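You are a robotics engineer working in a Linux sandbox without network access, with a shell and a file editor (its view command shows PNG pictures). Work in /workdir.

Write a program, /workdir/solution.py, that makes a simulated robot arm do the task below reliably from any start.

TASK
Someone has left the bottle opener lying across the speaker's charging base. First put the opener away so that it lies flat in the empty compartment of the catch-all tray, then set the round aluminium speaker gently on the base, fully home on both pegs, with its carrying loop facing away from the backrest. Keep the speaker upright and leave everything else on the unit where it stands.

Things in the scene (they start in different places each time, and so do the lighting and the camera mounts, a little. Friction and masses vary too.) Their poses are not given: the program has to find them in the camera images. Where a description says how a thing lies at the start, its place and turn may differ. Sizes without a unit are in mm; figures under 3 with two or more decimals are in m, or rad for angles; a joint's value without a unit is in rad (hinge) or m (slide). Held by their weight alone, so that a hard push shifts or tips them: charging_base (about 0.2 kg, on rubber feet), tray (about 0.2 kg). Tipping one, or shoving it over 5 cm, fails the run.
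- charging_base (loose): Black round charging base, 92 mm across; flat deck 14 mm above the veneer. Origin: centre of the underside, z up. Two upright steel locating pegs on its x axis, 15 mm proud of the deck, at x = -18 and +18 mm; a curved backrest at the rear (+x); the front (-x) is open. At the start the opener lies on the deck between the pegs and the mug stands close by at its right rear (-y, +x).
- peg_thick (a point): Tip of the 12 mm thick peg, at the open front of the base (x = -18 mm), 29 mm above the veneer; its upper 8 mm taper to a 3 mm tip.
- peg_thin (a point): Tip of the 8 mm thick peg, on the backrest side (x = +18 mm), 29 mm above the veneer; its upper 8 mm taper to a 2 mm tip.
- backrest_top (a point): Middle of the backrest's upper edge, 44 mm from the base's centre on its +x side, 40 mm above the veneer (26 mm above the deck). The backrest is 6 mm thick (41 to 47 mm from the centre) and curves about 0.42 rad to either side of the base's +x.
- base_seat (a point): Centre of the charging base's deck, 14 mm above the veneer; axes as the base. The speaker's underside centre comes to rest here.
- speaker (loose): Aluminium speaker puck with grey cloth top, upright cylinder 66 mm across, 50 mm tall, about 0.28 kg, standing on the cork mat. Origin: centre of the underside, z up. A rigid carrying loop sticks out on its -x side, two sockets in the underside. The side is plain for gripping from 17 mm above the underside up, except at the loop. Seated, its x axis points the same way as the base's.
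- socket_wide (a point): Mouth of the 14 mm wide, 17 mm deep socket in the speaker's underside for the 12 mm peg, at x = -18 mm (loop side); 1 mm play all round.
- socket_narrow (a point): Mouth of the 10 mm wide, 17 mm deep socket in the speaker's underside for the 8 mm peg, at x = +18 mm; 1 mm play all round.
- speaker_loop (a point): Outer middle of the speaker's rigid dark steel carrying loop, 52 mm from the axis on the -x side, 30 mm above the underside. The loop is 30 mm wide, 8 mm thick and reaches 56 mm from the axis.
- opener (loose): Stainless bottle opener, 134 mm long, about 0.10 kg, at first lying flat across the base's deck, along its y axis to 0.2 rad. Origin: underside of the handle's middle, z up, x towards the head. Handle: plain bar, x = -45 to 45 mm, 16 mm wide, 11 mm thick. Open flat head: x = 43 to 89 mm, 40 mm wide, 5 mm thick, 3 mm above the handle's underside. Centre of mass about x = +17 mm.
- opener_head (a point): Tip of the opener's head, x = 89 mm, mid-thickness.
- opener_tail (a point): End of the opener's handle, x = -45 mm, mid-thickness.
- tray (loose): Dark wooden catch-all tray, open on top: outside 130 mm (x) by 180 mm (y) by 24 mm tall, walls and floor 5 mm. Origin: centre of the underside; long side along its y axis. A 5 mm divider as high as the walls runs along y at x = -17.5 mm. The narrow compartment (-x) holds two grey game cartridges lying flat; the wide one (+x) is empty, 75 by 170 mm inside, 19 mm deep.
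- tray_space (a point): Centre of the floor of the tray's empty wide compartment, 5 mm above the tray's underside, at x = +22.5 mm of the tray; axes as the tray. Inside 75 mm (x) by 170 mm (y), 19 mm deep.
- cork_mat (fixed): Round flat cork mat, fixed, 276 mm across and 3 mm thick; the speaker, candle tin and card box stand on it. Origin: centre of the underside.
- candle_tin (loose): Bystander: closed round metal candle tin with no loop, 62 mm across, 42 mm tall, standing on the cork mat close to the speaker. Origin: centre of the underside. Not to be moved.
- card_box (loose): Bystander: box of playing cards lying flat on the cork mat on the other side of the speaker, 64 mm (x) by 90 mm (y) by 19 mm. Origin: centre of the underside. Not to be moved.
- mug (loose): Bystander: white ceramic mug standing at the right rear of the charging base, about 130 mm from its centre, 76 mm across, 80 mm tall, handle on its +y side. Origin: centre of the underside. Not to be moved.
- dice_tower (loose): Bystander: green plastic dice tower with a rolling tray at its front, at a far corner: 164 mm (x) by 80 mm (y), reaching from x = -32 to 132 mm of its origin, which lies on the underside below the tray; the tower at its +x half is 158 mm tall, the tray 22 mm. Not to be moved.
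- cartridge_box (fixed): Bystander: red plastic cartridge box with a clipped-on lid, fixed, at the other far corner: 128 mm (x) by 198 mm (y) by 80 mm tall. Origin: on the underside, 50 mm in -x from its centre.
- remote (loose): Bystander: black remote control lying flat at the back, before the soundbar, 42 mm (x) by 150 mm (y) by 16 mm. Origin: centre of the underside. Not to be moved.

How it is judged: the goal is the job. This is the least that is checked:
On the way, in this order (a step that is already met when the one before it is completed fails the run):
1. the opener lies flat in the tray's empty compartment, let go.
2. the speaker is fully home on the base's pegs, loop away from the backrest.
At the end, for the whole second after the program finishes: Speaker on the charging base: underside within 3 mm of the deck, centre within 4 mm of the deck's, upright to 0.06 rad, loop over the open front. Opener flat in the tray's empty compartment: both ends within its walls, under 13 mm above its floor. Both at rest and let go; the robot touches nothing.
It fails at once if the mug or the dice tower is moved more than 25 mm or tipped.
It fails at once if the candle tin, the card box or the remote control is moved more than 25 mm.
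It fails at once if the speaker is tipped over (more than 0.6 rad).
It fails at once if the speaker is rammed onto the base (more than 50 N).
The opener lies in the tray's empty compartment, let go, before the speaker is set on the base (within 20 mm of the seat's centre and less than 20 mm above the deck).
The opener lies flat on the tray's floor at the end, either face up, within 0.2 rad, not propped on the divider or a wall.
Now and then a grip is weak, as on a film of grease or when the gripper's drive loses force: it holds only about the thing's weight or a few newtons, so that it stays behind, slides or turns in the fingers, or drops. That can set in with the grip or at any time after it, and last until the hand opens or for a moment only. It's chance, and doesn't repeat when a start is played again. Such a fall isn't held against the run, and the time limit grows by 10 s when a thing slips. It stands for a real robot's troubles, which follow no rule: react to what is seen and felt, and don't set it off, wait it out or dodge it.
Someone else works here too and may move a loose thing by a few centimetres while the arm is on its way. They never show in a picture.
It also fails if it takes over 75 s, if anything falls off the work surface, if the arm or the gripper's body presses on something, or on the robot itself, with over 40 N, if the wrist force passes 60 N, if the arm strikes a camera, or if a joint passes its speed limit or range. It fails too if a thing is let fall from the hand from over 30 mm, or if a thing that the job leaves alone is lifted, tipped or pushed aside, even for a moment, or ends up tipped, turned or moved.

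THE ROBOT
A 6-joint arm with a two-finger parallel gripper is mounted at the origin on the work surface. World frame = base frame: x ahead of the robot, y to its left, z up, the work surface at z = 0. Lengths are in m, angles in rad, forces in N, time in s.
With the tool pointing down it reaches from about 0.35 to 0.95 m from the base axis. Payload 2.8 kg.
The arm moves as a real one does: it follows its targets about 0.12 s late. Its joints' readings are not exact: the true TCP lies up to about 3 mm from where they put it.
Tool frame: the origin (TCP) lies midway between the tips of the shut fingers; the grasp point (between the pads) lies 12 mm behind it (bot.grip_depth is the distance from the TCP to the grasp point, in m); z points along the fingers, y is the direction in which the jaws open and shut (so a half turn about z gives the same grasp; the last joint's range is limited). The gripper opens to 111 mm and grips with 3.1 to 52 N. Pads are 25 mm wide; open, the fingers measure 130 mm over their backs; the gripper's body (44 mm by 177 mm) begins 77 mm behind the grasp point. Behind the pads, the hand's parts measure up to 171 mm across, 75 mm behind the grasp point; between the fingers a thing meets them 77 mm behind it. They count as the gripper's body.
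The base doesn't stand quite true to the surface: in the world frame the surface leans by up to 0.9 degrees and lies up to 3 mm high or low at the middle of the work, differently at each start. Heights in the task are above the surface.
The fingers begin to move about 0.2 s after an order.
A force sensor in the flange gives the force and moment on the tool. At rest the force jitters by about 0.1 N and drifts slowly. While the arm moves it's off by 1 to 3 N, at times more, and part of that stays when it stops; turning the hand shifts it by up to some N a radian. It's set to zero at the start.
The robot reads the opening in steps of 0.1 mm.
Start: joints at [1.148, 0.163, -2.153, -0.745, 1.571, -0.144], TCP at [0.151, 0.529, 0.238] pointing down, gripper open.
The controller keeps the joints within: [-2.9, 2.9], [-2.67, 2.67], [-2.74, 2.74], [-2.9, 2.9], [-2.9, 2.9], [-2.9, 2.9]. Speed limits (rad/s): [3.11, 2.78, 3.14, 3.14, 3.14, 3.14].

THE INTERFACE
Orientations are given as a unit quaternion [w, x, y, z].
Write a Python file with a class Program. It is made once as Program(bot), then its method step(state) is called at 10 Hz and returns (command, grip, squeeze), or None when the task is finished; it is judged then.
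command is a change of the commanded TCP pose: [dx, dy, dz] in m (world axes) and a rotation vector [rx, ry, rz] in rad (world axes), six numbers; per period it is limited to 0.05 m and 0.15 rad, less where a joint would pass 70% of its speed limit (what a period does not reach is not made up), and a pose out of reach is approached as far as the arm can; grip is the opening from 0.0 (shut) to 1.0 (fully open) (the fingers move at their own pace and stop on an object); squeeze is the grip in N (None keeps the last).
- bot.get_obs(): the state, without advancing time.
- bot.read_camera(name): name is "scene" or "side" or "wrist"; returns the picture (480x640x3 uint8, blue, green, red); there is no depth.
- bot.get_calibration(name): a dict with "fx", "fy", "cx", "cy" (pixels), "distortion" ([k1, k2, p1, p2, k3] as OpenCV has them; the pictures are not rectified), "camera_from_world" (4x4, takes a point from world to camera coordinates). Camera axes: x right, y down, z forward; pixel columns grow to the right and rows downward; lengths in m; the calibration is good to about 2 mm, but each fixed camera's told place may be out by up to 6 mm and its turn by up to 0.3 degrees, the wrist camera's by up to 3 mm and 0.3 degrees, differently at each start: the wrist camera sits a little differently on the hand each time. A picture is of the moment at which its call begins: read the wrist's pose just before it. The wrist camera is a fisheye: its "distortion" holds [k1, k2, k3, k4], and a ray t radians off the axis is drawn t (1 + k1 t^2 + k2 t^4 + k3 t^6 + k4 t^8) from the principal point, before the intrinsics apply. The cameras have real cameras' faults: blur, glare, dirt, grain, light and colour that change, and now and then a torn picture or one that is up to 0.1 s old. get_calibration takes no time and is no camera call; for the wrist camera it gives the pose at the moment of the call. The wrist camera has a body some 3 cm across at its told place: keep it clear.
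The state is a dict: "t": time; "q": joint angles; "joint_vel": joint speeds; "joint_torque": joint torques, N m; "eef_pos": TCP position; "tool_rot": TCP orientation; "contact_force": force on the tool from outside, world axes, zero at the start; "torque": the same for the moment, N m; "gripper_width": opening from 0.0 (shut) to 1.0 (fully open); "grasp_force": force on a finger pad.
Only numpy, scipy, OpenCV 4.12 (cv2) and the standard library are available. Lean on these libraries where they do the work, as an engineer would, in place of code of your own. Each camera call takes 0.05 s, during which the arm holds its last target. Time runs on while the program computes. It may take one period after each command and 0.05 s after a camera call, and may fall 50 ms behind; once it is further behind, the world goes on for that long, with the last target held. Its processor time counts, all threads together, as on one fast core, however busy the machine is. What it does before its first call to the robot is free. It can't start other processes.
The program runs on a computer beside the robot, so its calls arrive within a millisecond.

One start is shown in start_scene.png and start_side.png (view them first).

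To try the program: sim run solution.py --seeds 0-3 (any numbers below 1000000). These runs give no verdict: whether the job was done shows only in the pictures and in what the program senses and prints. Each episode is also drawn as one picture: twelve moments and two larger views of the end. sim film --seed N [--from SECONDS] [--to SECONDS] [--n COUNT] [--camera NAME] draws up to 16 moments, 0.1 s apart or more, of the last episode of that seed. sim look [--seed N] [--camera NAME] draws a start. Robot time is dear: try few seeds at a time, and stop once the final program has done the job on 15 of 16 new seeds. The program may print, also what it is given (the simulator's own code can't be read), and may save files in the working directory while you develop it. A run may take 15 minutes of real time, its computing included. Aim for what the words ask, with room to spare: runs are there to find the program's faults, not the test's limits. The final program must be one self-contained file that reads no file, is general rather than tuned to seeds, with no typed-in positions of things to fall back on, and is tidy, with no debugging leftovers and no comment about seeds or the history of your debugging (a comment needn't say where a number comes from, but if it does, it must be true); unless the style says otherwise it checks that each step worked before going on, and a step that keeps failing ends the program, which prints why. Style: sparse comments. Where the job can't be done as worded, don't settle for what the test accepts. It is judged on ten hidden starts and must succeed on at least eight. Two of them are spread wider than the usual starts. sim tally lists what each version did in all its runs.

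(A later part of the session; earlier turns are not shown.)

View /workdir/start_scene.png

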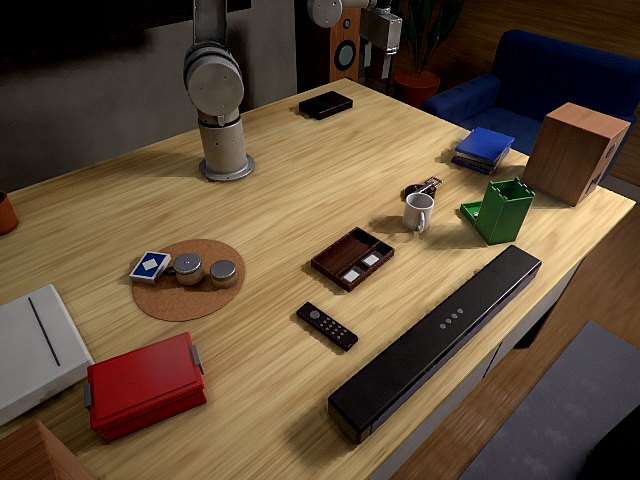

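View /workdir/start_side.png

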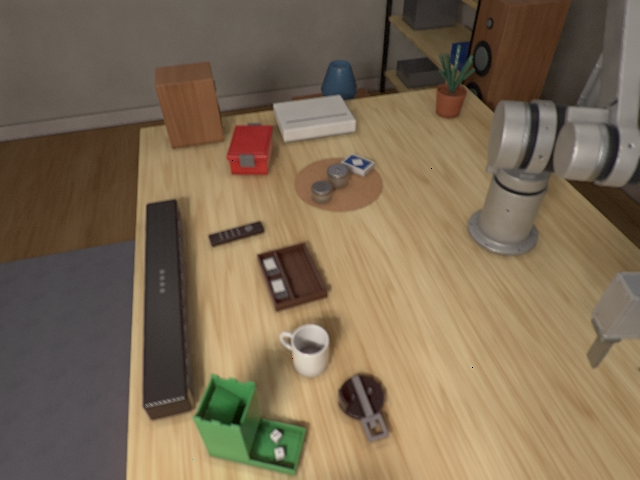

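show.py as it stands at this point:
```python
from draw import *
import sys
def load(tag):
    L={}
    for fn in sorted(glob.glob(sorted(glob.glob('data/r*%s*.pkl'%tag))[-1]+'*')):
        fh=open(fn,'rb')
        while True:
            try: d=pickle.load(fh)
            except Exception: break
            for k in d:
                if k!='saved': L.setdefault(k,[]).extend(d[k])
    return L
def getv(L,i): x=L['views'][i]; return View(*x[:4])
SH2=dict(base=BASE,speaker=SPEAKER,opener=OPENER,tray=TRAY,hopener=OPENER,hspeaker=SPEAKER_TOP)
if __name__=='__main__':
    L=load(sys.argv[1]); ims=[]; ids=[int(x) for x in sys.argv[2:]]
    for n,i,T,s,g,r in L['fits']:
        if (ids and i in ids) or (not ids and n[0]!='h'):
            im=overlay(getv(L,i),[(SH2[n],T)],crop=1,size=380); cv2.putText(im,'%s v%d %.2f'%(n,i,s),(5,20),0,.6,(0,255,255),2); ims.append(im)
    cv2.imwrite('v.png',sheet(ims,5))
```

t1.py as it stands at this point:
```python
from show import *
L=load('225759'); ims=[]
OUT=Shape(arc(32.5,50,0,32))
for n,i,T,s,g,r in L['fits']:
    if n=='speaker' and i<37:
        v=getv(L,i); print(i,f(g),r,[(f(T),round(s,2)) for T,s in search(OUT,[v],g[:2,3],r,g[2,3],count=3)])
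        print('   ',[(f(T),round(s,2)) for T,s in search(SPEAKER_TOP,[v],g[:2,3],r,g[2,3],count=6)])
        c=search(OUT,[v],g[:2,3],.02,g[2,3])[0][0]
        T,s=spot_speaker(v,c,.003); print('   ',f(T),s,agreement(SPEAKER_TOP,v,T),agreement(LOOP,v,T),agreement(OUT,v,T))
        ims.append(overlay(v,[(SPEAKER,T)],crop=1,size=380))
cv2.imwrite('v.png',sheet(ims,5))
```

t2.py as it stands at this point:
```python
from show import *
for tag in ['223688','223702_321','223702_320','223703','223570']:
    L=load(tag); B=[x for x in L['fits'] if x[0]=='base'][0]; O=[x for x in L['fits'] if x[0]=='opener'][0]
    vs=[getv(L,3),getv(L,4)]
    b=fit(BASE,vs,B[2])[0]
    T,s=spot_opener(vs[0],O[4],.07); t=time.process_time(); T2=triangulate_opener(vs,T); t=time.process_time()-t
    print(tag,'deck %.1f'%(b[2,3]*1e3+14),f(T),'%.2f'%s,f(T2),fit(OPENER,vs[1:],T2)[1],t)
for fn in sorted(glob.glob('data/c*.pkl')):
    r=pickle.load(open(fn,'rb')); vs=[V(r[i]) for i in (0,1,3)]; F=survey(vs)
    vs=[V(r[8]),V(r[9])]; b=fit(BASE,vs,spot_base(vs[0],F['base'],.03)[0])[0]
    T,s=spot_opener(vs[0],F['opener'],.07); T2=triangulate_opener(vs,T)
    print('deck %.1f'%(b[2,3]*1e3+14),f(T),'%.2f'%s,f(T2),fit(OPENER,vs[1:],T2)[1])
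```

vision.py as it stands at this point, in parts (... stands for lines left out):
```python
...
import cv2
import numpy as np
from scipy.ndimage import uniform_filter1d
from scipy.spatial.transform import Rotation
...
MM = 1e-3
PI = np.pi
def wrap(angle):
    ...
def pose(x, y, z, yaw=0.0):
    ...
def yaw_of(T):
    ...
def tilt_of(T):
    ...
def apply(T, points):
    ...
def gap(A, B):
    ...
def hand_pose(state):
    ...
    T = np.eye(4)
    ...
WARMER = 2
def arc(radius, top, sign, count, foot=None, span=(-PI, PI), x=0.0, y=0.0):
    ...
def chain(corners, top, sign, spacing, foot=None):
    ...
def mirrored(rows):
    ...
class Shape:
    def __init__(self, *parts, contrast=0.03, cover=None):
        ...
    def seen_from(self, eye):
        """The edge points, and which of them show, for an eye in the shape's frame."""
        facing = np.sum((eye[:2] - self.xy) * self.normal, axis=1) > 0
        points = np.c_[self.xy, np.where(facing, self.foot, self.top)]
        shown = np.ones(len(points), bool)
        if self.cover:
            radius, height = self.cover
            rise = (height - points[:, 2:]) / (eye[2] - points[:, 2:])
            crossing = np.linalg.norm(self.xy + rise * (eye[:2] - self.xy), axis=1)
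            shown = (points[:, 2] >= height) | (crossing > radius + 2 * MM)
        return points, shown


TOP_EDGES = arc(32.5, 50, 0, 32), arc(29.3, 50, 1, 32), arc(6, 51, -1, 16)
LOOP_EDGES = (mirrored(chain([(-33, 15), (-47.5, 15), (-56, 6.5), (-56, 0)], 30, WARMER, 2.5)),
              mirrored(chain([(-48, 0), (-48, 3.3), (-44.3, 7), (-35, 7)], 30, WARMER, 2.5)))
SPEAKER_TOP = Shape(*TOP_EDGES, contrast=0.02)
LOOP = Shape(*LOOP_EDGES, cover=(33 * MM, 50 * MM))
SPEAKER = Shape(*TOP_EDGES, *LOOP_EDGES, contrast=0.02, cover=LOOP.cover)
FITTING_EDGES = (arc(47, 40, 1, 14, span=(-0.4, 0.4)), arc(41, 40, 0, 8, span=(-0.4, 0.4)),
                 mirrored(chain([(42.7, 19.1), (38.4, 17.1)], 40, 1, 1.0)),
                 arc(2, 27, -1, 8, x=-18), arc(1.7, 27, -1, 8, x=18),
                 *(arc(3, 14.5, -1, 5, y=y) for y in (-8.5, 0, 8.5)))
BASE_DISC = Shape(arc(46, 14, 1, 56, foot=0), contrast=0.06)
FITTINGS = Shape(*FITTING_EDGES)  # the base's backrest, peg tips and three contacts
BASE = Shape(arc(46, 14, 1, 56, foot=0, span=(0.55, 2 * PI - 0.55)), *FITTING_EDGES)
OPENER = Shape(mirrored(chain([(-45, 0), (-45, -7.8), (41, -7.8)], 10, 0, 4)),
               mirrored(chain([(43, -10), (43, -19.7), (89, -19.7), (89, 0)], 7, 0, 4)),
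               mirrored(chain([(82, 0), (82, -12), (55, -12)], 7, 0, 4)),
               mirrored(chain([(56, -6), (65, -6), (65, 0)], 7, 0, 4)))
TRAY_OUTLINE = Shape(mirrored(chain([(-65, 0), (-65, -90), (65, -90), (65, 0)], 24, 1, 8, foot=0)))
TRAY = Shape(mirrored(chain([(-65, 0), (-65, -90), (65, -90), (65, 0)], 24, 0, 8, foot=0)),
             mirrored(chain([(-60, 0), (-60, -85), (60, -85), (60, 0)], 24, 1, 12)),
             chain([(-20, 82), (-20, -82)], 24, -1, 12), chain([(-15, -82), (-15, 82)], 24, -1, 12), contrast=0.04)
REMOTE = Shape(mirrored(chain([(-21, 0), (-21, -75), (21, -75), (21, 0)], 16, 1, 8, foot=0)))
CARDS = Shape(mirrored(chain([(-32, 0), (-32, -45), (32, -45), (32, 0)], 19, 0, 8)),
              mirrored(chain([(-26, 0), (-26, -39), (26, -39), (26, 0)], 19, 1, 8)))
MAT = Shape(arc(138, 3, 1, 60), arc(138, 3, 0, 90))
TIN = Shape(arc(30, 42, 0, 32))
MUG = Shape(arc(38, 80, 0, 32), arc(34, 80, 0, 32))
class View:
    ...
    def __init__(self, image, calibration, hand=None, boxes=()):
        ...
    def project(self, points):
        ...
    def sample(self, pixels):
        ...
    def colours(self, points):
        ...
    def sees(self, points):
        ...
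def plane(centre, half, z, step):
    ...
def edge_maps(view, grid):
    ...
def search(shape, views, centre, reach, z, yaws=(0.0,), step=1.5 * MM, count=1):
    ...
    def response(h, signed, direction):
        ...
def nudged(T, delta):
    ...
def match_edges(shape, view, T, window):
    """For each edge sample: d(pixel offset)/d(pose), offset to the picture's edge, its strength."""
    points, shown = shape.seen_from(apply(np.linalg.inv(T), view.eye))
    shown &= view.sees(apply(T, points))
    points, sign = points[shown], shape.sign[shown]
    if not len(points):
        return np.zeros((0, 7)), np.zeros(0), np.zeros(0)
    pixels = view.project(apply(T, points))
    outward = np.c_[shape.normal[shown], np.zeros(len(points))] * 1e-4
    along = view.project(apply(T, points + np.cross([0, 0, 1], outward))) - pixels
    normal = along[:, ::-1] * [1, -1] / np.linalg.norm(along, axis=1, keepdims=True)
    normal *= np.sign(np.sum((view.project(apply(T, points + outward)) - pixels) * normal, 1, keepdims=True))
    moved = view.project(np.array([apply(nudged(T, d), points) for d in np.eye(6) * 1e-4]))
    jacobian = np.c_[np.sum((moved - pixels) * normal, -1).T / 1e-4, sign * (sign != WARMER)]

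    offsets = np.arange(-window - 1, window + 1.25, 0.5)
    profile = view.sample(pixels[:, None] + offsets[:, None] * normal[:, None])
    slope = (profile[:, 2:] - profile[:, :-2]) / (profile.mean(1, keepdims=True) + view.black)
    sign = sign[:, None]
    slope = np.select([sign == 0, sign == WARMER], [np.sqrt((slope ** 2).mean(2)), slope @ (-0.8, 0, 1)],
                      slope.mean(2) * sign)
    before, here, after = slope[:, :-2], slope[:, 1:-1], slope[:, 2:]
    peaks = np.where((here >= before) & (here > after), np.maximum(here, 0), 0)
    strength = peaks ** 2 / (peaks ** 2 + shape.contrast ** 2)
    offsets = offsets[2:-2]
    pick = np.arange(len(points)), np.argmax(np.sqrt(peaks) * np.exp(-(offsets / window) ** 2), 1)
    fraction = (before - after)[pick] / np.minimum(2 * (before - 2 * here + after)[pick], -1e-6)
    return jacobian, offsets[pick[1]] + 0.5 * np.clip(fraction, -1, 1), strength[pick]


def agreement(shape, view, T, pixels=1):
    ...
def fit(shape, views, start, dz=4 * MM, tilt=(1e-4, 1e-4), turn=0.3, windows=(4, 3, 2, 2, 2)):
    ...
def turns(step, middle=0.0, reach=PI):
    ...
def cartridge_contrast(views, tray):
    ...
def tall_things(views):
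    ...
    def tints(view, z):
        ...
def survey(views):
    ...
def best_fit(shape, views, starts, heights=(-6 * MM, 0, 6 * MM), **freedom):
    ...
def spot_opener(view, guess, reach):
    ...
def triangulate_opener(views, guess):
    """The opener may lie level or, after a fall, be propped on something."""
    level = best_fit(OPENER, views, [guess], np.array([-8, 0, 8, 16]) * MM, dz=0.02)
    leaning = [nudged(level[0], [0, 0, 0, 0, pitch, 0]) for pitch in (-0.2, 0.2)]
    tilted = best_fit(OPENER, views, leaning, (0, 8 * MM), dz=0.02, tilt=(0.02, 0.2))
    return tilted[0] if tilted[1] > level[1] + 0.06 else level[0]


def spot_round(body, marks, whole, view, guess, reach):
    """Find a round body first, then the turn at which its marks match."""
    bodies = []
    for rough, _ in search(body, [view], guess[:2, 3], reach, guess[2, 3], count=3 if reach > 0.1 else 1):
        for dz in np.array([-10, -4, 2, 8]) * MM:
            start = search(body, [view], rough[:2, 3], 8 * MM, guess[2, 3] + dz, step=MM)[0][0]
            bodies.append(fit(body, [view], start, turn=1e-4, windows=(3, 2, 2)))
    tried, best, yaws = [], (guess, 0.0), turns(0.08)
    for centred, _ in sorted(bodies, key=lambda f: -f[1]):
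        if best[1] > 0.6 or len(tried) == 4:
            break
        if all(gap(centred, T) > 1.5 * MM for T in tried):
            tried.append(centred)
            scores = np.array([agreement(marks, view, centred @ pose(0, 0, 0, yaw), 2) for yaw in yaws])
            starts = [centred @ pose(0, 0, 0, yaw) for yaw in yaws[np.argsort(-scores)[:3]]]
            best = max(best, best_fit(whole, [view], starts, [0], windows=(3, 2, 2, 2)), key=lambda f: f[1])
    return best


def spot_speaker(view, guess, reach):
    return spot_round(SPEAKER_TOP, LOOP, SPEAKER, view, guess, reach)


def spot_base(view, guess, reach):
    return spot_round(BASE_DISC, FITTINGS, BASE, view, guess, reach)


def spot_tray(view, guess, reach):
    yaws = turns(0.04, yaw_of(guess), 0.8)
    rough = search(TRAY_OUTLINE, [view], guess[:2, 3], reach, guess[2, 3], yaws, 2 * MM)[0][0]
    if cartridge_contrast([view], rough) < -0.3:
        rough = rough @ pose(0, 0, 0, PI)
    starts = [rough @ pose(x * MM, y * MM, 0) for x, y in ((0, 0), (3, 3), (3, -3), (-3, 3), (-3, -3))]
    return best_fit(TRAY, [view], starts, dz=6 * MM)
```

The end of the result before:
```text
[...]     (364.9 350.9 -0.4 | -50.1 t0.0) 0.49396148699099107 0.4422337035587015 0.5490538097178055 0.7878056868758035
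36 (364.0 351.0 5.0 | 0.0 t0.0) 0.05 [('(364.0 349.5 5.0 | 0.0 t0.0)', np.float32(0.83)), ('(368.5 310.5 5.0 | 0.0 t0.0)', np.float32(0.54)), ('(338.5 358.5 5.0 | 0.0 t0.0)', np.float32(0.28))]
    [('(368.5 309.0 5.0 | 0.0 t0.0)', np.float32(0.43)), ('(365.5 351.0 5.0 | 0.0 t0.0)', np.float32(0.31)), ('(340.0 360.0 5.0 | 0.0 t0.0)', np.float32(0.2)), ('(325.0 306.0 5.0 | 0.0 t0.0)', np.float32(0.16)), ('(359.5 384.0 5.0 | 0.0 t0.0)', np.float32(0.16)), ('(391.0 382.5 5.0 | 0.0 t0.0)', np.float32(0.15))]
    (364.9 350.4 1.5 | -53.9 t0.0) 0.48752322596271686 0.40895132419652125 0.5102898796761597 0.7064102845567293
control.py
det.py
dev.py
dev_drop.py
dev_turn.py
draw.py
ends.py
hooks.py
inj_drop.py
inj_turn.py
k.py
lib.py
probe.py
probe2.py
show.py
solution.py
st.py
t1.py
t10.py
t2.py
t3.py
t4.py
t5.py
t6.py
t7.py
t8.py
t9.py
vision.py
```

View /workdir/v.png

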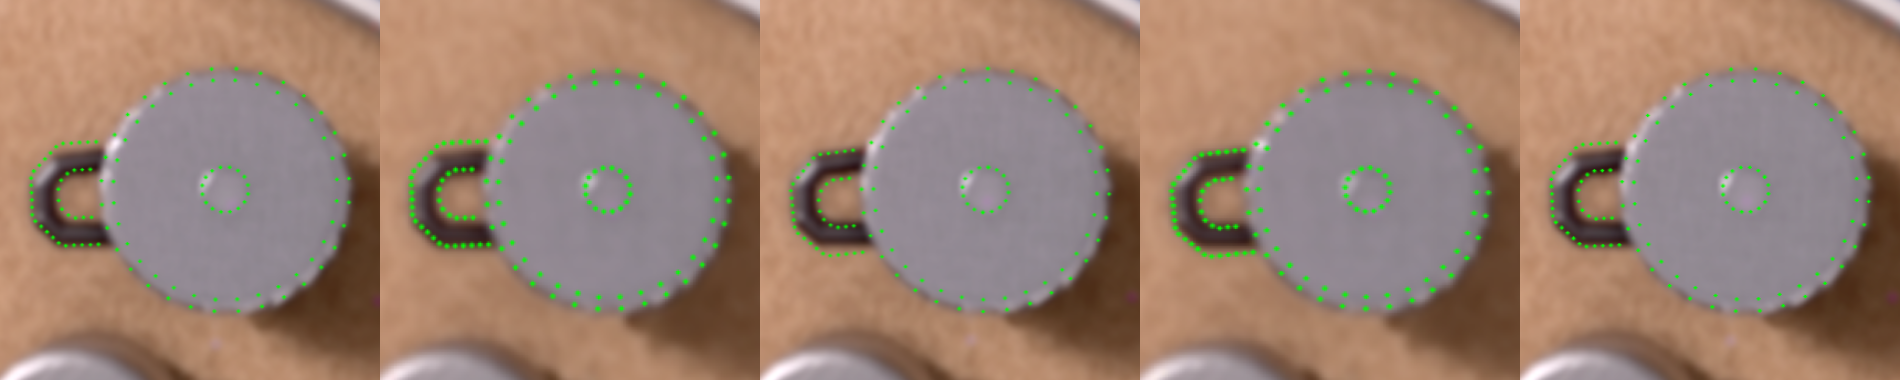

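```bash
cd /workdir && cat > mk.py <<'E'
from show import *
import os
D=[]
for fn in sorted(glob.glob('data/r*.pkl')):
    tag=os.path.basename(fn)[1:-4]
    try: L=load(tag)
    except Exception as e: print(tag,e); continue
    if 'fits' not in L: continue
    k=0
    for n,i,T,s,g,r in L['fits']:
        if n=='speaker' and g is not None and i<len(L['views']) and k<6:
            D.append((tag,i,L['views'][i][:4],T,s,g,r)); k+=1
    print(tag,k,end='; ')
pickle.dump(D,open('spk.pkl','wb')); print(len(D))
E
python3 mk.py
cat > t1.py <<'E'
from show import *
import vision
D=pickle.load(open('spk.pkl','rb')); ims=[]
for tag,i,x,T,s,g,r in D:
    v=View(*x); t=time.process_time(); U,u=vision.spot_speaker(v,g,r); t=time.process_time()-t
    print(tag,i,r,f(T),'%.2f'%s,'->',f(U),'%.2f  %.2fs'%(u,t),'top %.2f loop %.2f'%(agreement(SPEAKER_TOP,v,U),agreement(LOOP,v,U)))
E
python3 t1.py
```

```text
223570_34065 3; 223688_325527 0; 223702_320813 0; 223702_321462 0; 223703_323049 0; 223783_320813 2; 223783_321462 2; 223783_325527 2; 223898_325527 3; 223909_323049 3; 223912_334842 3; 223914_337492 3; 224131_335780 2; 224132_348716 4; 224133_300992 6; 224134_359207 3; 224455_300992 1; 224465_305483 0; 224622_348716 3; 224911_305483 0; 224924_300992 4; 224931_314730 3; 225090_305483 3; 225090_320813 3; 225090_334842 3; 225759_308640 6; 62
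223570_34065 22 0.12 (370.6 -381.2 0.2 | 82.5 t0.0) 0.75 -> (370.7 -381.2 1.1 | 82.8 t0.0) 0.77  0.24s top 0.82 loop 0.61
223570_34065 23 0.05 (367.8 -384.9 0.9 | 82.2 t0.0) 0.71 -> (367.9 -384.8 1.7 | 82.7 t0.0) 0.73  0.16s top 0.78 loop 0.56
223570_34065 65 0.02 (579.3 -21.2 11.6 | -19.7 t0.0) 0.72 -> (579.4 -21.3 11.8 | -19.7 t0.0) 0.73  0.17s top 0.83 loop 0.48
223783_320813 27 0.12 (413.7 -343.4 -6.2 | -0.0 t0.0) 0.81 -> (413.8 -343.5 -6.3 | 0.3 t0.0) 0.82  0.22s top 0.86 loop 0.62
223783_320813 28 0.05 (412.9 -343.8 -5.7 | -0.2 t0.0) 0.80 -> (413.1 -343.8 -6.5 | 0.4 t0.0) 0.78  0.14s top 0.85 loop 0.59
223783_321462 31 0.12 (482.4 12.4 -1.5 | 115.6 t0.0) 0.57 -> (482.2 12.2 -2.3 | 116.3 t0.0) 0.65  0.20s top 0.56 loop 0.70
223783_321462 32 0.05 (487.1 11.8 -0.8 | 115.8 t0.0) 0.62 -> (487.1 11.9 -0.6 | 115.5 t0.0) 0.65  0.14s top 0.60 loop 0.65
223783_325527 28 0.12 (450.0 -250.7 0.6 | 93.0 t0.0) 0.81 -> (450.0 -250.7 1.3 | 93.1 t0.0) 0.85  0.22s top 0.90 loop 0.72
223783_325527 29 0.05 (452.3 -253.9 0.3 | 93.0 t0.0) 0.77 -> (452.3 -253.8 1.5 | 92.5 t0.0) 0.82  0.13s top 0.86 loop 0.70
223898_325527 24 0.12 (450.0 -250.7 0.5 | 92.7 t0.0) 0.81 -> (450.0 -250.6 1.5 | 93.1 t0.0) 0.85  0.19s top 0.90 loop 0.71
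223898_325527 25 0.05 (452.4 -253.7 0.5 | 92.7 t0.0) 0.77 -> (452.4 -253.6 1.8 | 92.3 t0.0) 0.83  0.18s top 0.88 loop 0.70
223898_325527 49 0.02 (548.6 -71.8 15.8 | 21.5 t0.0) 0.83 -> (548.7 -71.8 15.9 | 21.4 t0.0) 0.77  0.17s top 0.87 loop 0.51
223909_323049 30 0.12 (517.3 -16.2 -0.6 | 176.6 t0.0) 0.78 -> (517.1 -16.3 -0.6 | 176.5 t0.0) 0.75  0.20s top 0.83 loop 0.55
223909_323049 31 0.05 (517.6 -15.9 -0.3 | 176.2 t0.0) 0.79 -> (517.3 -16.0 -0.9 | 176.2 t0.0) 0.74  0.16s top 0.80 loop 0.53
223909_323049 68 0.02 (518.6 -355.8 13.5 | -25.9 t0.0) 0.79 -> (518.7 -355.9 13.7 | -25.9 t0.0) 0.80  0.14s top 0.90 loop 0.53
223912_334842 30 0.12 (386.0 341.3 3.4 | -118.2 t0.0) 0.59 -> (386.1 340.9 2.3 | -118.7 t0.0) 0.63  0.18s top 0.57 loop 0.61
223912_334842 31 0.05 (382.1 340.0 4.0 | -118.4 t0.0) 0.61 -> (381.8 339.9 2.5 | -119.6 t0.0) 0.62  0.11s top 0.58 loop 0.63
223912_334842 62 0.02 (511.6 -331.3 6.6 | -13.2 t0.0) 0.76 -> (511.7 -331.3 7.2 | -14.3 t0.0) 0.70  0.10s top 0.82 loop 0.47
223914_337492 22 0.12 (391.3 397.8 5.4 | -58.3 t0.0) 0.56 -> (391.3 397.7 5.9 | -58.9 t0.0) 0.63  0.15s top 0.69 loop 0.43
223914_337492 23 0.05 (390.3 398.5 5.7 | -58.4 t0.0) 0.60 -> (390.3 398.4 6.3 | -58.4 t0.0) 0.66  0.11s top 0.72 loop 0.40
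223914_337492 51 0.02 (543.4 -228.7 15.9 | -10.0 t0.0) 0.76 -> (543.4 -228.8 16.7 | -10.3 t0.0) 0.79  0.11s top 0.86 loop 0.57
224131_335780 26 0.12 (591.6 43.6 3.0 | 3.2 t0.0) 0.71 -> (591.6 43.6 2.8 | -3.7 t0.0) 0.80  0.17s top 0.81 loop 0.73
224131_335780 49 0.02 (438.8 -206.5 12.0 | -22.3 t0.0) 0.82 -> (438.8 -206.5 11.1 | -22.8 t0.0) 0.78  0.11s top 0.87 loop 0.52
224132_348716 28 0.12 (552.5 -84.6 1.8 | -122.0 t0.0) 0.47 -> (552.8 -84.9 0.3 | -121.4 t0.0) 0.54  0.44s top 0.43 loop 0.65
224132_348716 29 0.05 (551.7 -81.7 2.0 | -121.3 t0.0) 0.47 -> (551.8 -81.6 1.0 | -122.1 t0.0) 0.51  0.20s top 0.42 loop 0.58
224132_348716 44 0.12 (334.5 -287.8 0.6 | -95.9 t0.0) 0.66 -> (334.4 -287.7 -0.1 | -95.8 t0.0) 0.70  0.23s top 0.67 loop 0.69
224132_348716 45 0.05 (334.9 -286.4 0.5 | -95.4 t0.0) 0.64 -> (334.8 -286.3 -0.7 | -95.4 t0.0) 0.68  0.16s top 0.62 loop 0.71
224133_300992 34 0.12 (694.2 -133.3 2.4 | 20.2 t0.0) 0.33 -> (693.6 -134.6 6.8 | -82.7 t0.0) 0.36  0.58s top 0.28 loop 0.29
224133_300992 35 0.2 (666.9 -243.8 -13.4 | 32.5 t0.0) 0.33 -> (692.1 -102.1 -3.4 | 12.8 t0.0) 0.37  0.51s top 0.32 loop 0.28
224133_300992 36 0.05 (635.1 -241.6 -12.1 | 149.4 t0.0) 0.20 -> (666.5 -239.6 -8.0 | -6.9 t0.0) 0.24  0.29s top 0.28 loop 0.15
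224133_300992 37 0.2 (694.1 -129.3 -2.5 | 4.1 t0.0) 0.39 -> (692.7 -100.4 -5.6 | 13.7 t0.0) 0.37  0.58s top 0.34 loop 0.27
224133_300992 38 0.05 (666.2 -238.9 -8.6 | 38.1 t0.0) 0.29 -> (665.6 -238.7 -7.0 | -5.8 t0.0) 0.28  0.36s top 0.36 loop 0.11
224133_300992 39 0.2 (692.3 -100.9 -4.0 | 14.0 t0.0) 0.36 -> (692.4 -101.0 -5.9 | 13.0 t0.0) 0.37  0.62s top 0.35 loop 0.28
224134_359207 29 0.12 (545.5 34.0 0.8 | 144.5 t0.0) 0.75 -> (545.4 34.0 0.0 | 144.6 t0.0) 0.77  0.19s top 0.78 loop 0.63
224134_359207 30 0.05 (547.6 29.2 1.0 | 144.4 t0.0) 0.73 -> (547.5 29.2 -0.2 | 144.8 t0.0) 0.71  0.14s top 0.78 loop 0.53
224134_359207 68 0.02 (512.6 -178.3 12.8 | -20.3 t0.0) 0.78 -> (512.6 -178.3 12.1 | -20.4 t0.0) 0.77  0.14s top 0.87 loop 0.51
224455_300992 33 0.12 (394.5 -401.3 1.9 | -35.4 t0.0) 0.78 -> (394.5 -401.3 2.0 | -35.4 t0.0) 0.79  0.22s top 0.88 loop 0.58
224622_348716 36 0.12 (552.4 -84.1 0.3 | -121.4 t0.0) 0.56 -> (552.4 -84.1 0.4 | -121.5 t0.0) 0.56  0.45s top 0.43 loop 0.68
224622_348716 37 0.05 (551.9 -81.5 0.1 | -121.4 t0.0) 0.51 -> (551.7 -79.7 -7.3 | -122.8 t0.0) 0.52  0.19s top 0.38 loop 0.73
224622_348716 71 0.02 (469.1 -250.4 15.5 | 16.1 t0.0) 0.69 -> (469.1 -250.4 15.5 | 16.2 t0.0) 0.70  0.11s top 0.73 loop 0.56
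224924_300992 33 0.12 (394.5 -401.3 1.8 | -35.5 t0.0) 0.79 -> (394.5 -401.3 1.8 | -35.5 t0.0) 0.79  0.17s top 0.87 loop 0.53
224924_300992 51 0.12 (424.0 -12.4 -3.7 | -13.6 t0.0) 0.82 -> (424.0 -12.4 -3.7 | -13.6 t0.0) 0.82  0.17s top 0.85 loop 0.66
224924_300992 52 0.05 (425.0 -10.6 -1.9 | -13.4 t0.0) 0.74 -> (425.0 -10.6 -1.9 | -13.4 t0.0) 0.74  0.15s top 0.76 loop 0.64
224924_300992 73 0.02 (456.3 397.5 12.6 | 16.2 t0.0) 0.64 -> (456.3 397.5 12.6 | 16.2 t0.0) 0.64  0.13s top 0.70 loop 0.43
224931_314730 29 0.12 (559.2 -24.6 4.1 | 113.0 t0.0) 0.76 -> (559.2 -24.6 4.1 | 113.0 t0.0) 0.76  0.15s top 0.82 loop 0.59
224931_314730 30 0.05 (558.2 -24.4 3.6 | 112.6 t0.0) 0.75 -> (558.2 -24.4 3.6 | 112.6 t0.0) 0.75  0.11s top 0.83 loop 0.55
224931_314730 62 0.02 (426.3 -228.9 16.0 | -18.8 t0.0) 0.71 -> (426.3 -228.9 16.0 | -18.8 t0.0) 0.71  0.13s top 0.86 loop 0.39
225090_305483 32 0.12 (444.6 -308.8 -2.8 | 164.8 t0.0) 0.75 -> (444.6 -308.8 -2.8 | 164.8 t0.0) 0.75  0.15s top 0.83 loop 0.57
225090_305483 33 0.05 (451.3 -308.7 -2.6 | 164.0 t0.0) 0.76 -> (451.3 -308.7 -2.6 | 164.0 t0.0) 0.76  0.12s top 0.78 loop 0.62
225090_305483 72 0.02 (410.0 299.3 6.1 | -26.3 t0.0) 0.60 -> (410.0 299.3 6.1 | -26.3 t0.0) 0.60  0.13s top 0.58 loop 0.54
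225090_320813 30 0.12 (413.7 -343.4 -5.3 | 1.4 t0.0) 0.76 -> (413.7 -343.4 -5.3 | 1.4 t0.0) 0.76  0.17s top 0.87 loop 0.50
225090_320813 31 0.05 (413.0 -343.7 -6.5 | -0.3 t0.0) 0.78 -> (413.0 -343.7 -6.5 | -0.3 t0.0) 0.78  0.12s top 0.85 loop 0.56
225090_320813 53 0.02 (472.7 46.0 10.1 | 6.1 t0.0) 0.68 -> (472.7 46.0 10.1 | 6.1 t0.0) 0.68  0.11s top 0.80 loop 0.41
225090_334842 41 0.12 (386.1 340.8 3.1 | -118.6 t0.0) 0.62 -> (386.1 340.8 3.1 | -118.6 t0.0) 0.62  0.16s top 0.60 loop 0.60
225090_334842 42 0.05 (382.1 339.8 1.8 | -119.8 t0.0) 0.61 -> (382.1 339.8 1.8 | -119.8 t0.0) 0.61  0.11s top 0.55 loop 0.59
225090_334842 73 0.02 (510.1 -329.1 6.5 | -12.2 t0.0) 0.71 -> (510.1 -329.1 6.5 | -12.2 t0.0) 0.71  0.11s top 0.78 loop 0.48
225759_308640 32 0.12 (456.2 364.2 1.1 | -105.2 t0.0) 0.27 -> (456.2 364.2 1.1 | -105.2 t0.0) 0.27  0.41s top 0.26 loop 0.26
225759_308640 33 0.2 (453.8 336.1 5.4 | -113.5 t0.0) 0.29 -> (453.8 336.1 5.4 | -113.5 t0.0) 0.29  0.55s top 0.31 loop 0.24
225759_308640 34 0.05 (368.3 310.5 1.6 | -54.0 t0.0) 0.27 -> (368.3 310.5 1.6 | -54.0 t0.0) 0.27  0.27s top 0.29 loop 0.16
225759_308640 35 0.2 (450.4 337.0 12.3 | -121.7 t0.0) 0.31 -> (450.4 337.0 12.3 | -121.7 t0.0) 0.31  0.57s top 0.30 loop 0.27
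225759_308640 36 0.05 (368.8 310.0 0.5 | -53.3 t0.0) 0.26 -> (368.8 310.0 0.5 | -53.3 t0.0) 0.26  0.27s top 0.27 loop 0.16
225759_308640 37 0.2 (453.2 336.5 4.5 | -122.3 t0.0) 0.30 -> (453.2 336.5 4.5 | -122.3 t0.0) 0.30  0.65s top 0.28 loop 0.23
```

```bash
cd /workdir && cp vision.py vision_v1.py && cp control.py control_v1.py && python3 - <<'E'
s=open('vision.py').read()
old=s[s.index('def spot_round'):s.index('def spot_tray')]
new='''def spot_round(body, marks, whole, view, centres):
    """Fit a round body about each rough centre, then find the turn at which its marks match."""
    bodies = []
    for rough in centres:
        starts = [search(body, [view], rough[:2, 3], 6 * MM, rough[2, 3] + dz, step=MM)[0][0]
                  for dz in np.array([-10, -4, 2, 8]) * MM]
        fits = sorted((fit(body, [view], T, turn=1e-4, windows=(3, 2, 2)) for T in starts), key=lambda f: -f[1])
        bodies += fits[:1] + [f for f in fits if gap(f[0], fits[0][0]) > 1.5 * MM][:1]
    best, yaws = (centres[0], 0.0), turns(0.08)
    for centred, _ in sorted(bodies, key=lambda f: -f[1]):
        scores = np.array([agreement(marks, view, centred @ pose(0, 0, 0, yaw), 2) for yaw in yaws])
        starts = [centred @ pose(0, 0, 0, yaw) for yaw in yaws[np.argsort(-scores)[:3]]]
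        best = max(best, best_fit(whole, [view], starts, [0], windows=(3, 2, 2, 2)), key=lambda f: f[1])
        if best[1] > 0.6:
            break
    return best


def spot_speaker(view, guess, reach):
    """In some lights the rim and the button are as grey as the cloth, and only the outline shows."""
    centres = []
    for shape, count in ((SPEAKER_OUTLINE, 3 if reach > 0.1 else 1), (SPEAKER_TOP, 1)):
        centres += [T for T, _ in search(shape, [view], guess[:2, 3], reach, guess[2, 3], count=count)
                    if all(gap(T, C) > 4 * MM for C in centres)]
    return spot_round(SPEAKER_TOP, LOOP, SPEAKER, view, centres)


def spot_base(view, guess, reach):
    found = search(BASE_DISC, [view], guess[:2, 3], reach, guess[2, 3], count=3 if reach > 0.1 else 1)
    return spot_round(BASE_DISC, FITTINGS, BASE, view, [T for T, _ in found])


'''
s=s.replace(old,new).replace('SPEAKER_TOP = Shape','SPEAKER_OUTLINE = Shape(TOP_EDGES[0])\nSPEAKER_TOP = Shape').replace('rough[:2, 3], 6 * MM','rough[:2, 3], 8 * MM')
open('vision.py','w').write(s)
E
cat > t2.py <<'E'
import pickle,time,types,numpy as np,sys
D=[d for d in pickle.load(open('spk.pkl','rb'))]
src=open('vision.py').read()
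V={'base':[], 'o56':[('arc(32.5, 50, 0, 32)','arc(32.5, 50, 0, 56)')],
 'w5':[('(-0.8, 0, 1)','(-0.5, 0, 1)')],'w3':[('(-0.8, 0, 1)','(-0.6, 0.4, 0.7)')],
 'o56w3':[('arc(32.5, 50, 0, 32)','arc(32.5, 50, 0, 56)'),('(-0.8, 0, 1)','(-0.6, 0.4, 0.7)')]}
R={}
for k,reps in V.items():
    s=src
    for a,b in reps: assert a in s; s=s.replace(a,b)
    m=types.ModuleType(k); exec(s,m.__dict__); R[k]=[]
    for tag,i,x,T,sc,g,r in D:
        t=time.process_time(); U,u=m.spot_speaker(m.View(*x),g,r); R[k].append((U,u,time.process_time()-t))
print(list(V))
for j,d in enumerate(D):
    print(d[0],d[1],' | '.join('%6.1f %6.1f %5.1f %6.1f %.2f'%(*(R[k][j][0][:3,3]*1e3),np.degrees(m.yaw_of(R[k][j][0])),R[k][j][1]) for k in V),'%.2fs'%R['base'][j][2])
E
python3 t2.py
```

```text
['base', 'o56', 'w5', 'w3', 'o56w3']
223570_34065 22  370.8 -381.2   1.3   82.7 0.77 |  370.8 -381.2   1.1   82.8 0.78 |  370.9 -381.2   1.8   82.4 0.80 |  370.9 -381.2   2.0   82.4 0.79 |  370.8 -381.2   1.3   82.4 0.80 0.27s
223570_34065 23  367.9 -384.8   1.7   82.7 0.73 |  367.9 -384.8   1.8   82.6 0.75 |  368.0 -384.9   2.4   82.5 0.76 |  368.1 -384.9   2.7   82.4 0.75 |  368.1 -384.9   2.4   82.4 0.76 0.19s
223570_34065 65  579.4  -21.3  11.8  -19.7 0.73 |  579.4  -21.3  12.1  -19.7 0.75 |  579.3  -21.2  13.1  -19.5 0.78 |  579.3  -21.3  13.0  -19.4 0.78 |  579.3  -21.2  12.9  -19.4 0.81 0.19s
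223783_320813 27  413.8 -343.5  -6.3    0.3 0.82 |  413.8 -343.5  -6.1    0.5 0.83 |  413.7 -343.4  -5.5   -0.0 0.87 |  413.7 -343.4  -5.5    0.0 0.86 |  413.7 -343.4  -5.4   -0.0 0.87 0.26s
223783_320813 28  413.1 -343.8  -6.5    0.4 0.78 |  413.0 -343.8  -5.9    0.7 0.79 |  412.9 -343.8  -5.1   -0.4 0.85 |  412.9 -343.8  -5.0   -0.2 0.85 |  412.9 -343.8  -5.2   -0.2 0.86 0.17s
223783_321462 31  482.2   12.1  -2.9  116.3 0.65 |  482.1   12.7   0.2  116.1 0.65 |  482.2   12.2  -2.4  116.1 0.63 |  482.2   12.2  -2.4  116.1 0.63 |  482.1   12.7   0.1  116.2 0.65 0.24s
223783_321462 32  487.0   11.9  -0.7  115.5 0.65 |  487.0   12.0   0.0  115.4 0.68 |  487.1   11.9  -0.3  115.8 0.68 |  487.1   11.9  -0.3  115.8 0.68 |  487.1   11.9   0.1  115.8 0.70 0.19s
223783_325527 28  450.0 -250.7   1.3   93.1 0.85 |  450.0 -250.7   1.5   93.2 0.86 |  450.0 -250.7   1.7   93.0 0.87 |  450.0 -250.7   1.8   93.0 0.87 |  450.0 -250.7   1.8   93.0 0.87 0.25s
223783_325527 29  452.3 -253.8   1.5   92.5 0.82 |  452.3 -253.8   1.6   92.5 0.82 |  452.3 -253.8   1.4   92.6 0.82 |  452.3 -253.9   1.2   92.5 0.81 |  452.3 -253.8   1.5   92.5 0.81 0.15s
223898_325527 24  450.0 -250.6   1.5   93.1 0.85 |  450.0 -250.6   1.4   93.1 0.86 |  450.0 -250.7   1.8   93.1 0.87 |  450.0 -250.7   1.8   93.0 0.87 |  450.0 -250.7   1.8   93.1 0.87 0.26s
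223898_325527 25  452.4 -253.6   1.8   92.3 0.83 |  452.4 -253.6   1.7   92.3 0.83 |  452.4 -253.7   1.7   92.5 0.84 |  452.4 -253.6   1.6   92.4 0.84 |  452.4 -253.6   1.6   92.2 0.83 0.15s
223898_325527 49  548.7  -71.8  15.9   21.4 0.77 |  548.7  -71.8  16.4   21.3 0.79 |  548.7  -71.8  16.4   21.7 0.83 |  548.7  -71.8  16.4   21.7 0.83 |  548.7  -71.8  16.7   21.7 0.85 0.13s
223909_323049 30  517.1  -16.2  -0.5  176.4 0.75 |  517.1  -16.2  -0.3  176.3 0.76 |  517.2  -16.2   0.1  176.3 0.82 |  517.2  -16.2   0.1  176.3 0.82 |  517.2  -16.2   0.4  176.3 0.83 0.20s
223909_323049 31  517.3  -16.0  -0.9  176.2 0.74 |  517.3  -16.0  -0.8  176.3 0.74 |  517.4  -16.0  -0.2  176.1 0.80 |  517.4  -16.0  -0.0  176.0 0.81 |  517.4  -16.0  -0.0  176.1 0.81 0.15s
223909_323049 68  518.7 -355.9  13.7  -25.9 0.80 |  518.7 -355.9  13.7  -25.9 0.81 |  518.6 -355.9  14.3  -25.6 0.83 |  518.6 -355.8  14.3  -25.6 0.83 |  518.7 -355.8  14.3  -25.6 0.85 0.14s
223912_334842 30  386.1  341.0   2.4 -118.8 0.63 |  386.1  340.9   2.8 -118.7 0.65 |  386.1  341.1   3.6 -118.0 0.61 |  386.1  341.1   3.8 -118.0 0.62 |  386.1  341.1   3.7 -118.0 0.65 0.20s
223912_334842 31  381.8  339.9   2.6 -119.5 0.60 |  381.7  340.0   2.8 -119.5 0.64 |  382.0  340.0   3.8 -118.7 0.64 |  381.9  340.0   3.7 -118.7 0.65 |  381.8  340.1   3.5 -118.9 0.68 0.14s
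223912_334842 62  511.7 -331.3   7.2  -14.3 0.70 |  511.7 -331.3   7.2  -14.3 0.74 |  511.7 -331.3   7.1  -13.3 0.77 |  511.7 -331.3   7.1  -13.3 0.78 |  511.7 -331.3   7.1  -13.3 0.81 0.14s
223914_337492 22  391.3  397.8   6.4  -58.8 0.64 |  391.3  397.8   6.2  -58.9 0.66 |  391.3  397.8   6.6  -58.4 0.62 |  391.3  397.8   6.3  -58.3 0.62 |  391.3  397.8   6.4  -58.4 0.64 0.22s
223914_337492 23  390.3  398.4   6.3  -58.4 0.66 |  390.3  398.4   6.4  -58.4 0.67 |  390.3  398.4   6.1  -58.3 0.66 |  390.3  398.4   6.1  -58.3 0.66 |  390.3  398.4   6.4  -58.3 0.67 0.16s
223914_337492 51  543.4 -228.8  16.6  -10.4 0.78 |  543.4 -228.7  16.6  -10.2 0.81 |  543.4 -228.7  16.9  -10.2 0.81 |  543.4 -228.8  16.9  -10.0 0.80 |  543.4 -228.7  16.7  -10.1 0.82 0.16s
224131_335780 26  591.6   43.6   2.8   -3.7 0.80 |  591.6   43.7   3.2   -3.7 0.82 |  591.6   43.7   3.3   -4.0 0.80 |  591.6   43.7   3.3   -4.2 0.79 |  591.6   43.7   3.4   -4.2 0.81 0.22s
224131_335780 49  438.8 -206.5  11.0  -22.8 0.77 |  438.8 -206.5  11.5  -22.7 0.80 |  438.8 -206.5  11.6  -22.4 0.83 |  438.8 -206.5  11.7  -22.3 0.82 |  438.8 -206.5  11.8  -22.3 0.85 0.16s
224132_348716 28  552.8  -84.9   0.3 -121.4 0.54 |  552.7  -84.9   0.5 -121.5 0.58 |  552.9  -84.8   0.6 -121.4 0.57 |  552.5  -84.6   0.9 -122.0 0.57 |  552.6  -84.7   1.2 -121.8 0.59 0.65s
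224132_348716 29  551.8  -81.6   1.0 -121.9 0.51 |  551.8  -81.6   1.6 -122.0 0.53 |  551.7  -79.8  -7.0 -122.8 0.55 |  551.8  -81.6   1.3 -121.4 0.54 |  551.8  -81.6   1.3 -121.3 0.56 0.26s
224132_348716 44  334.4 -287.7  -0.1  -95.8 0.70 |  334.4 -287.8   0.0  -96.0 0.69 |  334.5 -287.7   0.2  -95.8 0.71 |  334.5 -287.7   0.1  -95.8 0.71 |  334.5 -287.8   0.3  -95.9 0.71 0.20s
224132_348716 45  334.8 -286.3  -0.7  -95.3 0.68 |  334.9 -286.3  -0.2  -95.3 0.68 |  334.9 -286.3  -0.2  -95.3 0.69 |  334.8 -286.3  -0.1  -95.4 0.69 |  334.9 -286.3   0.1  -95.3 0.69 0.14s
224133_300992 34  692.3 -113.8   6.3    4.1 0.29 |  696.5 -121.5 -11.7 -106.4 0.37 |  594.0 -245.2  -8.3 -163.3 0.33 |  594.0 -245.1  -7.5 -163.1 0.34 |  696.5 -121.6 -10.9 -105.2 0.36 0.96s
224133_300992 35  692.1 -101.1  -5.4   13.4 0.36 |  693.8 -129.7  -3.9    4.3 0.39 |  593.6 -244.8   1.4 -163.0 0.38 |  593.5 -244.8   1.7 -163.0 0.39 |  693.9 -129.3  -5.1    4.1 0.43 0.95s
224133_300992 36  665.6 -241.4  -7.3   -9.4 0.24 |  666.9 -238.7  -7.8    9.0 0.24 |  665.7 -242.0  -9.3   34.6 0.26 |  665.6 -242.0  -9.2   34.7 0.26 |  664.5 -237.6  -2.8   -5.1 0.26 0.28s
224133_300992 37  677.0 -116.9  -2.9 -129.6 0.41 |  692.6 -100.7  -5.6   13.4 0.39 |  677.0 -117.0  -2.3 -129.5 0.40 |  677.2 -117.0  -2.5 -129.1 0.41 |  694.2 -128.9  -4.1    4.5 0.40 0.69s
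224133_300992 38  665.6 -238.7  -7.0   -5.8 0.28 |  666.4 -239.2  -9.7   38.6 0.28 |  666.4 -242.3  -7.4   -8.2 0.28 |  665.7 -241.6  -4.3    4.9 0.28 |  666.4 -238.9  -9.0   38.1 0.29 0.55s
224133_300992 39  676.8 -117.4  -1.9 -130.3 0.40 |  694.1 -129.2  -3.8    4.5 0.40 |  676.4 -117.7  -0.4 -130.3 0.42 |  676.4 -117.6  -0.4 -130.5 0.41 |  694.0 -129.0  -4.4    4.4 0.42 1.13s
224134_359207 29  545.4   34.0  -0.0  144.8 0.76 |  545.4   34.0   0.1  144.7 0.77 |  545.5   34.0   0.7  144.8 0.79 |  545.5   34.0   0.6  144.7 0.79 |  545.5   34.0   0.7  144.7 0.79 0.20s
224134_359207 30  547.5   29.2  -0.2  144.8 0.71 |  547.5   29.2  -0.1  144.8 0.72 |  547.6   29.2   0.4  144.4 0.76 |  547.6   29.1   0.3  144.4 0.77 |  547.6   29.1   0.3  144.5 0.78 0.17s
224134_359207 68  512.6 -178.3  12.1  -20.4 0.77 |  512.7 -178.3  12.3  -20.5 0.79 |  512.6 -178.3  12.7  -20.0 0.81 |  512.6 -178.3  12.7  -20.2 0.81 |  512.6 -178.3  12.8  -20.1 0.82 0.16s
224455_300992 33  394.5 -401.3   2.0  -35.4 0.79 |  394.5 -401.2   1.7  -35.3 0.81 |  394.5 -401.2   2.1  -35.1 0.81 |  394.5 -401.3   2.0  -35.1 0.81 |  394.5 -401.2   1.6  -35.1 0.82 0.22s
224622_348716 36  552.4  -84.1   0.4 -121.5 0.56 |  552.3  -84.1   0.8 -121.6 0.58 |  552.4  -84.0   0.7 -121.5 0.57 |  552.4  -84.0   0.8 -121.4 0.57 |  552.4  -84.1   1.1 -121.4 0.60 0.76s
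224622_348716 37  551.6  -79.6  -7.3 -122.9 0.52 |  552.0  -81.6   0.6 -121.3 0.54 |  551.7  -79.6  -7.4 -123.1 0.54 |  551.7  -79.6  -7.2 -123.1 0.54 |  552.0  -81.6   0.6 -121.1 0.56 0.27s
224622_348716 71  469.1 -250.4  15.5   16.2 0.70 |  469.0 -250.5  15.6   16.1 0.75 |  469.0 -250.4  15.8   16.1 0.73 |  469.0 -250.5  15.8   16.0 0.73 |  469.0 -250.5  15.9   16.0 0.77 0.14s
224924_300992 33  394.5 -401.3   1.8  -35.5 0.79 |  394.5 -401.3   1.7  -35.5 0.81 |  394.5 -401.2   1.9  -35.1 0.82 |  394.5 -401.2   2.0  -35.1 0.81 |  394.5 -401.2   1.8  -35.1 0.82 0.26s
224924_300992 51  424.0  -12.4  -3.8  -13.6 0.82 |  424.0  -12.4  -3.8  -13.5 0.80 |  424.2  -11.9  -2.8  -13.5 0.82 |  424.2  -11.9  -2.8  -13.7 0.83 |  424.1  -12.0  -3.0  -13.7 0.81 0.22s
224924_300992 52  424.9  -10.6  -1.9  -13.4 0.74 |  425.0  -10.6  -2.0  -13.2 0.75 |  425.0  -10.6  -1.3  -13.2 0.76 |  425.0  -10.6  -1.3  -13.3 0.76 |  425.0  -10.6  -1.7  -13.3 0.78 0.15s
224924_300992 73  456.3  397.5  12.6   16.2 0.64 |  456.2  397.4  13.5   15.9 0.68 |  456.2  397.4  13.2   16.4 0.71 |  456.2  397.3  13.3   16.5 0.71 |  456.2  397.3  13.7   16.5 0.75 0.16s
224931_314730 29  559.2  -24.6   4.1  113.0 0.76 |  559.2  -24.6   4.4  112.8 0.76 |  559.3  -24.6   5.3  112.9 0.80 |  559.3  -24.7   5.4  112.9 0.81 |  559.3  -24.6   5.5  112.8 0.80 0.21s
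224931_314730 30  558.1  -24.3   3.4  112.5 0.75 |  558.2  -24.3   3.7  112.4 0.76 |  558.2  -24.5   4.6  112.5 0.81 |  558.3  -24.5   4.4  112.5 0.81 |  558.3  -24.5   4.5  112.4 0.81 0.17s
224931_314730 62  426.3 -228.9  16.0  -18.8 0.71 |  426.4 -228.9  16.7  -19.8 0.75 |  426.4 -228.9  15.9  -18.8 0.80 |  426.4 -228.9  15.9  -18.9 0.80 |  426.4 -228.8  16.4  -18.8 0.82 0.18s
225090_305483 32  444.6 -308.8  -2.7  164.9 0.76 |  444.6 -308.8  -2.9  164.9 0.77 |  444.7 -308.8  -2.3  164.4 0.78 |  444.7 -308.8  -2.2  164.4 0.78 |  444.7 -308.8  -2.4  164.3 0.79 0.25s
225090_305483 33  451.3 -308.7  -2.6  164.0 0.76 |  451.2 -308.7  -2.9  164.0 0.76 |  451.3 -308.7  -2.2  164.2 0.76 |  451.3 -308.7  -2.2  164.4 0.75 |  451.3 -308.7  -2.5  164.4 0.76 0.17s
225090_305483 72  410.0  299.3   6.1  -26.3 0.60 |  410.0  299.3   6.4  -26.4 0.66 |  410.0  299.3   6.6  -26.0 0.65 |  410.0  299.3   6.6  -26.0 0.66 |  410.0  299.3   6.5  -26.0 0.69 0.16s
225090_320813 30  413.7 -343.4  -5.3    1.4 0.76 |  413.7 -343.4  -5.0    1.4 0.79 |  413.7 -343.4  -5.1   -0.2 0.83 |  413.7 -343.4  -5.0   -0.2 0.84 |  413.7 -343.4  -4.8   -0.1 0.85 0.30s
225090_320813 31  413.0 -343.7  -6.5   -0.3 0.78 |  413.0 -343.7  -6.1   -0.2 0.79 |  412.9 -343.7  -5.1   -0.2 0.85 |  412.9 -343.7  -5.0   -0.2 0.85 |  412.9 -343.7  -5.3   -0.3 0.86 0.15s
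225090_320813 53  472.7   46.0  10.1    6.1 0.68 |  472.6   46.0  10.8    6.0 0.72 |  472.7   46.0  10.5    5.4 0.78 |  472.7   46.0  10.5    5.4 0.78 |  472.6   46.0  10.6    5.4 0.81 0.17s
225090_334842 41  386.1  340.8   3.1 -118.6 0.62 |  386.1  340.8   3.2 -118.6 0.64 |  386.1  341.0   3.7 -118.0 0.60 |  386.0  341.0   3.8 -118.0 0.61 |  386.1  340.9   3.9 -117.8 0.64 0.24s
225090_334842 42  382.1  339.8   1.7 -119.8 0.62 |  382.0  339.8   2.1 -119.8 0.64 |  382.0  339.8   3.1 -118.7 0.63 |  382.1  339.9   3.1 -118.6 0.64 |  381.9  339.8   3.2 -118.7 0.66 0.17s
225090_334842 73  510.1 -329.1   6.4  -12.3 0.71 |  510.1 -329.1   6.6  -12.1 0.74 |  510.0 -329.0   7.1  -11.9 0.77 |  510.0 -329.0   7.2  -11.9 0.77 |  510.0 -329.0   7.1  -11.9 0.80 0.15s
225759_308640 32  364.9  350.8   1.8  -54.6 0.50 |  365.1  350.8   2.0  -54.3 0.53 |  364.8  350.8   2.7  -53.0 0.58 |  364.5  350.8   2.3  -53.2 0.58 |  364.8  350.7   2.8  -53.0 0.61 0.86s
225759_308640 33  365.0  350.6   1.1  -54.1 0.48 |  365.0  350.7   0.5  -53.9 0.53 |  363.6  350.7  -1.2  -53.7 0.58 |  363.5  350.7  -1.2  -53.8 0.58 |  364.8  350.7   2.5  -52.3 0.61 1.29s
225759_308640 34  364.9  350.5   1.9  -54.1 0.48 |  365.0  350.4   2.4  -50.5 0.53 |  364.4  350.5   2.7  -53.2 0.57 |  364.3  350.5   2.5  -53.3 0.57 |  364.7  350.5   2.9  -52.9 0.58 0.55s
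225759_308640 35  364.9  350.9  -0.2  -49.9 0.48 |  365.0  350.8   0.5  -50.2 0.53 |  364.8  350.9   0.6  -51.7 0.55 |  364.8  350.9   1.0  -51.8 0.55 |  364.8  350.8   1.4  -51.9 0.59 0.90s
225759_308640 36  364.9  350.4   1.6  -54.1 0.49 |  364.9  350.4   1.9  -54.2 0.53 |  364.5  350.5   2.8  -53.1 0.57 |  364.5  350.5   2.9  -53.1 0.57 |  364.7  350.5   2.9  -52.8 0.59 0.49s
225759_308640 37  365.0  350.9  -0.4  -50.0 0.48 |  365.0  350.8   0.1  -50.3 0.54 |  364.8  350.9   0.7  -51.9 0.55 |  364.8  350.9   1.0  -52.0 0.56 |  364.8  350.8   1.4  -52.0 0.60 1.02s
```

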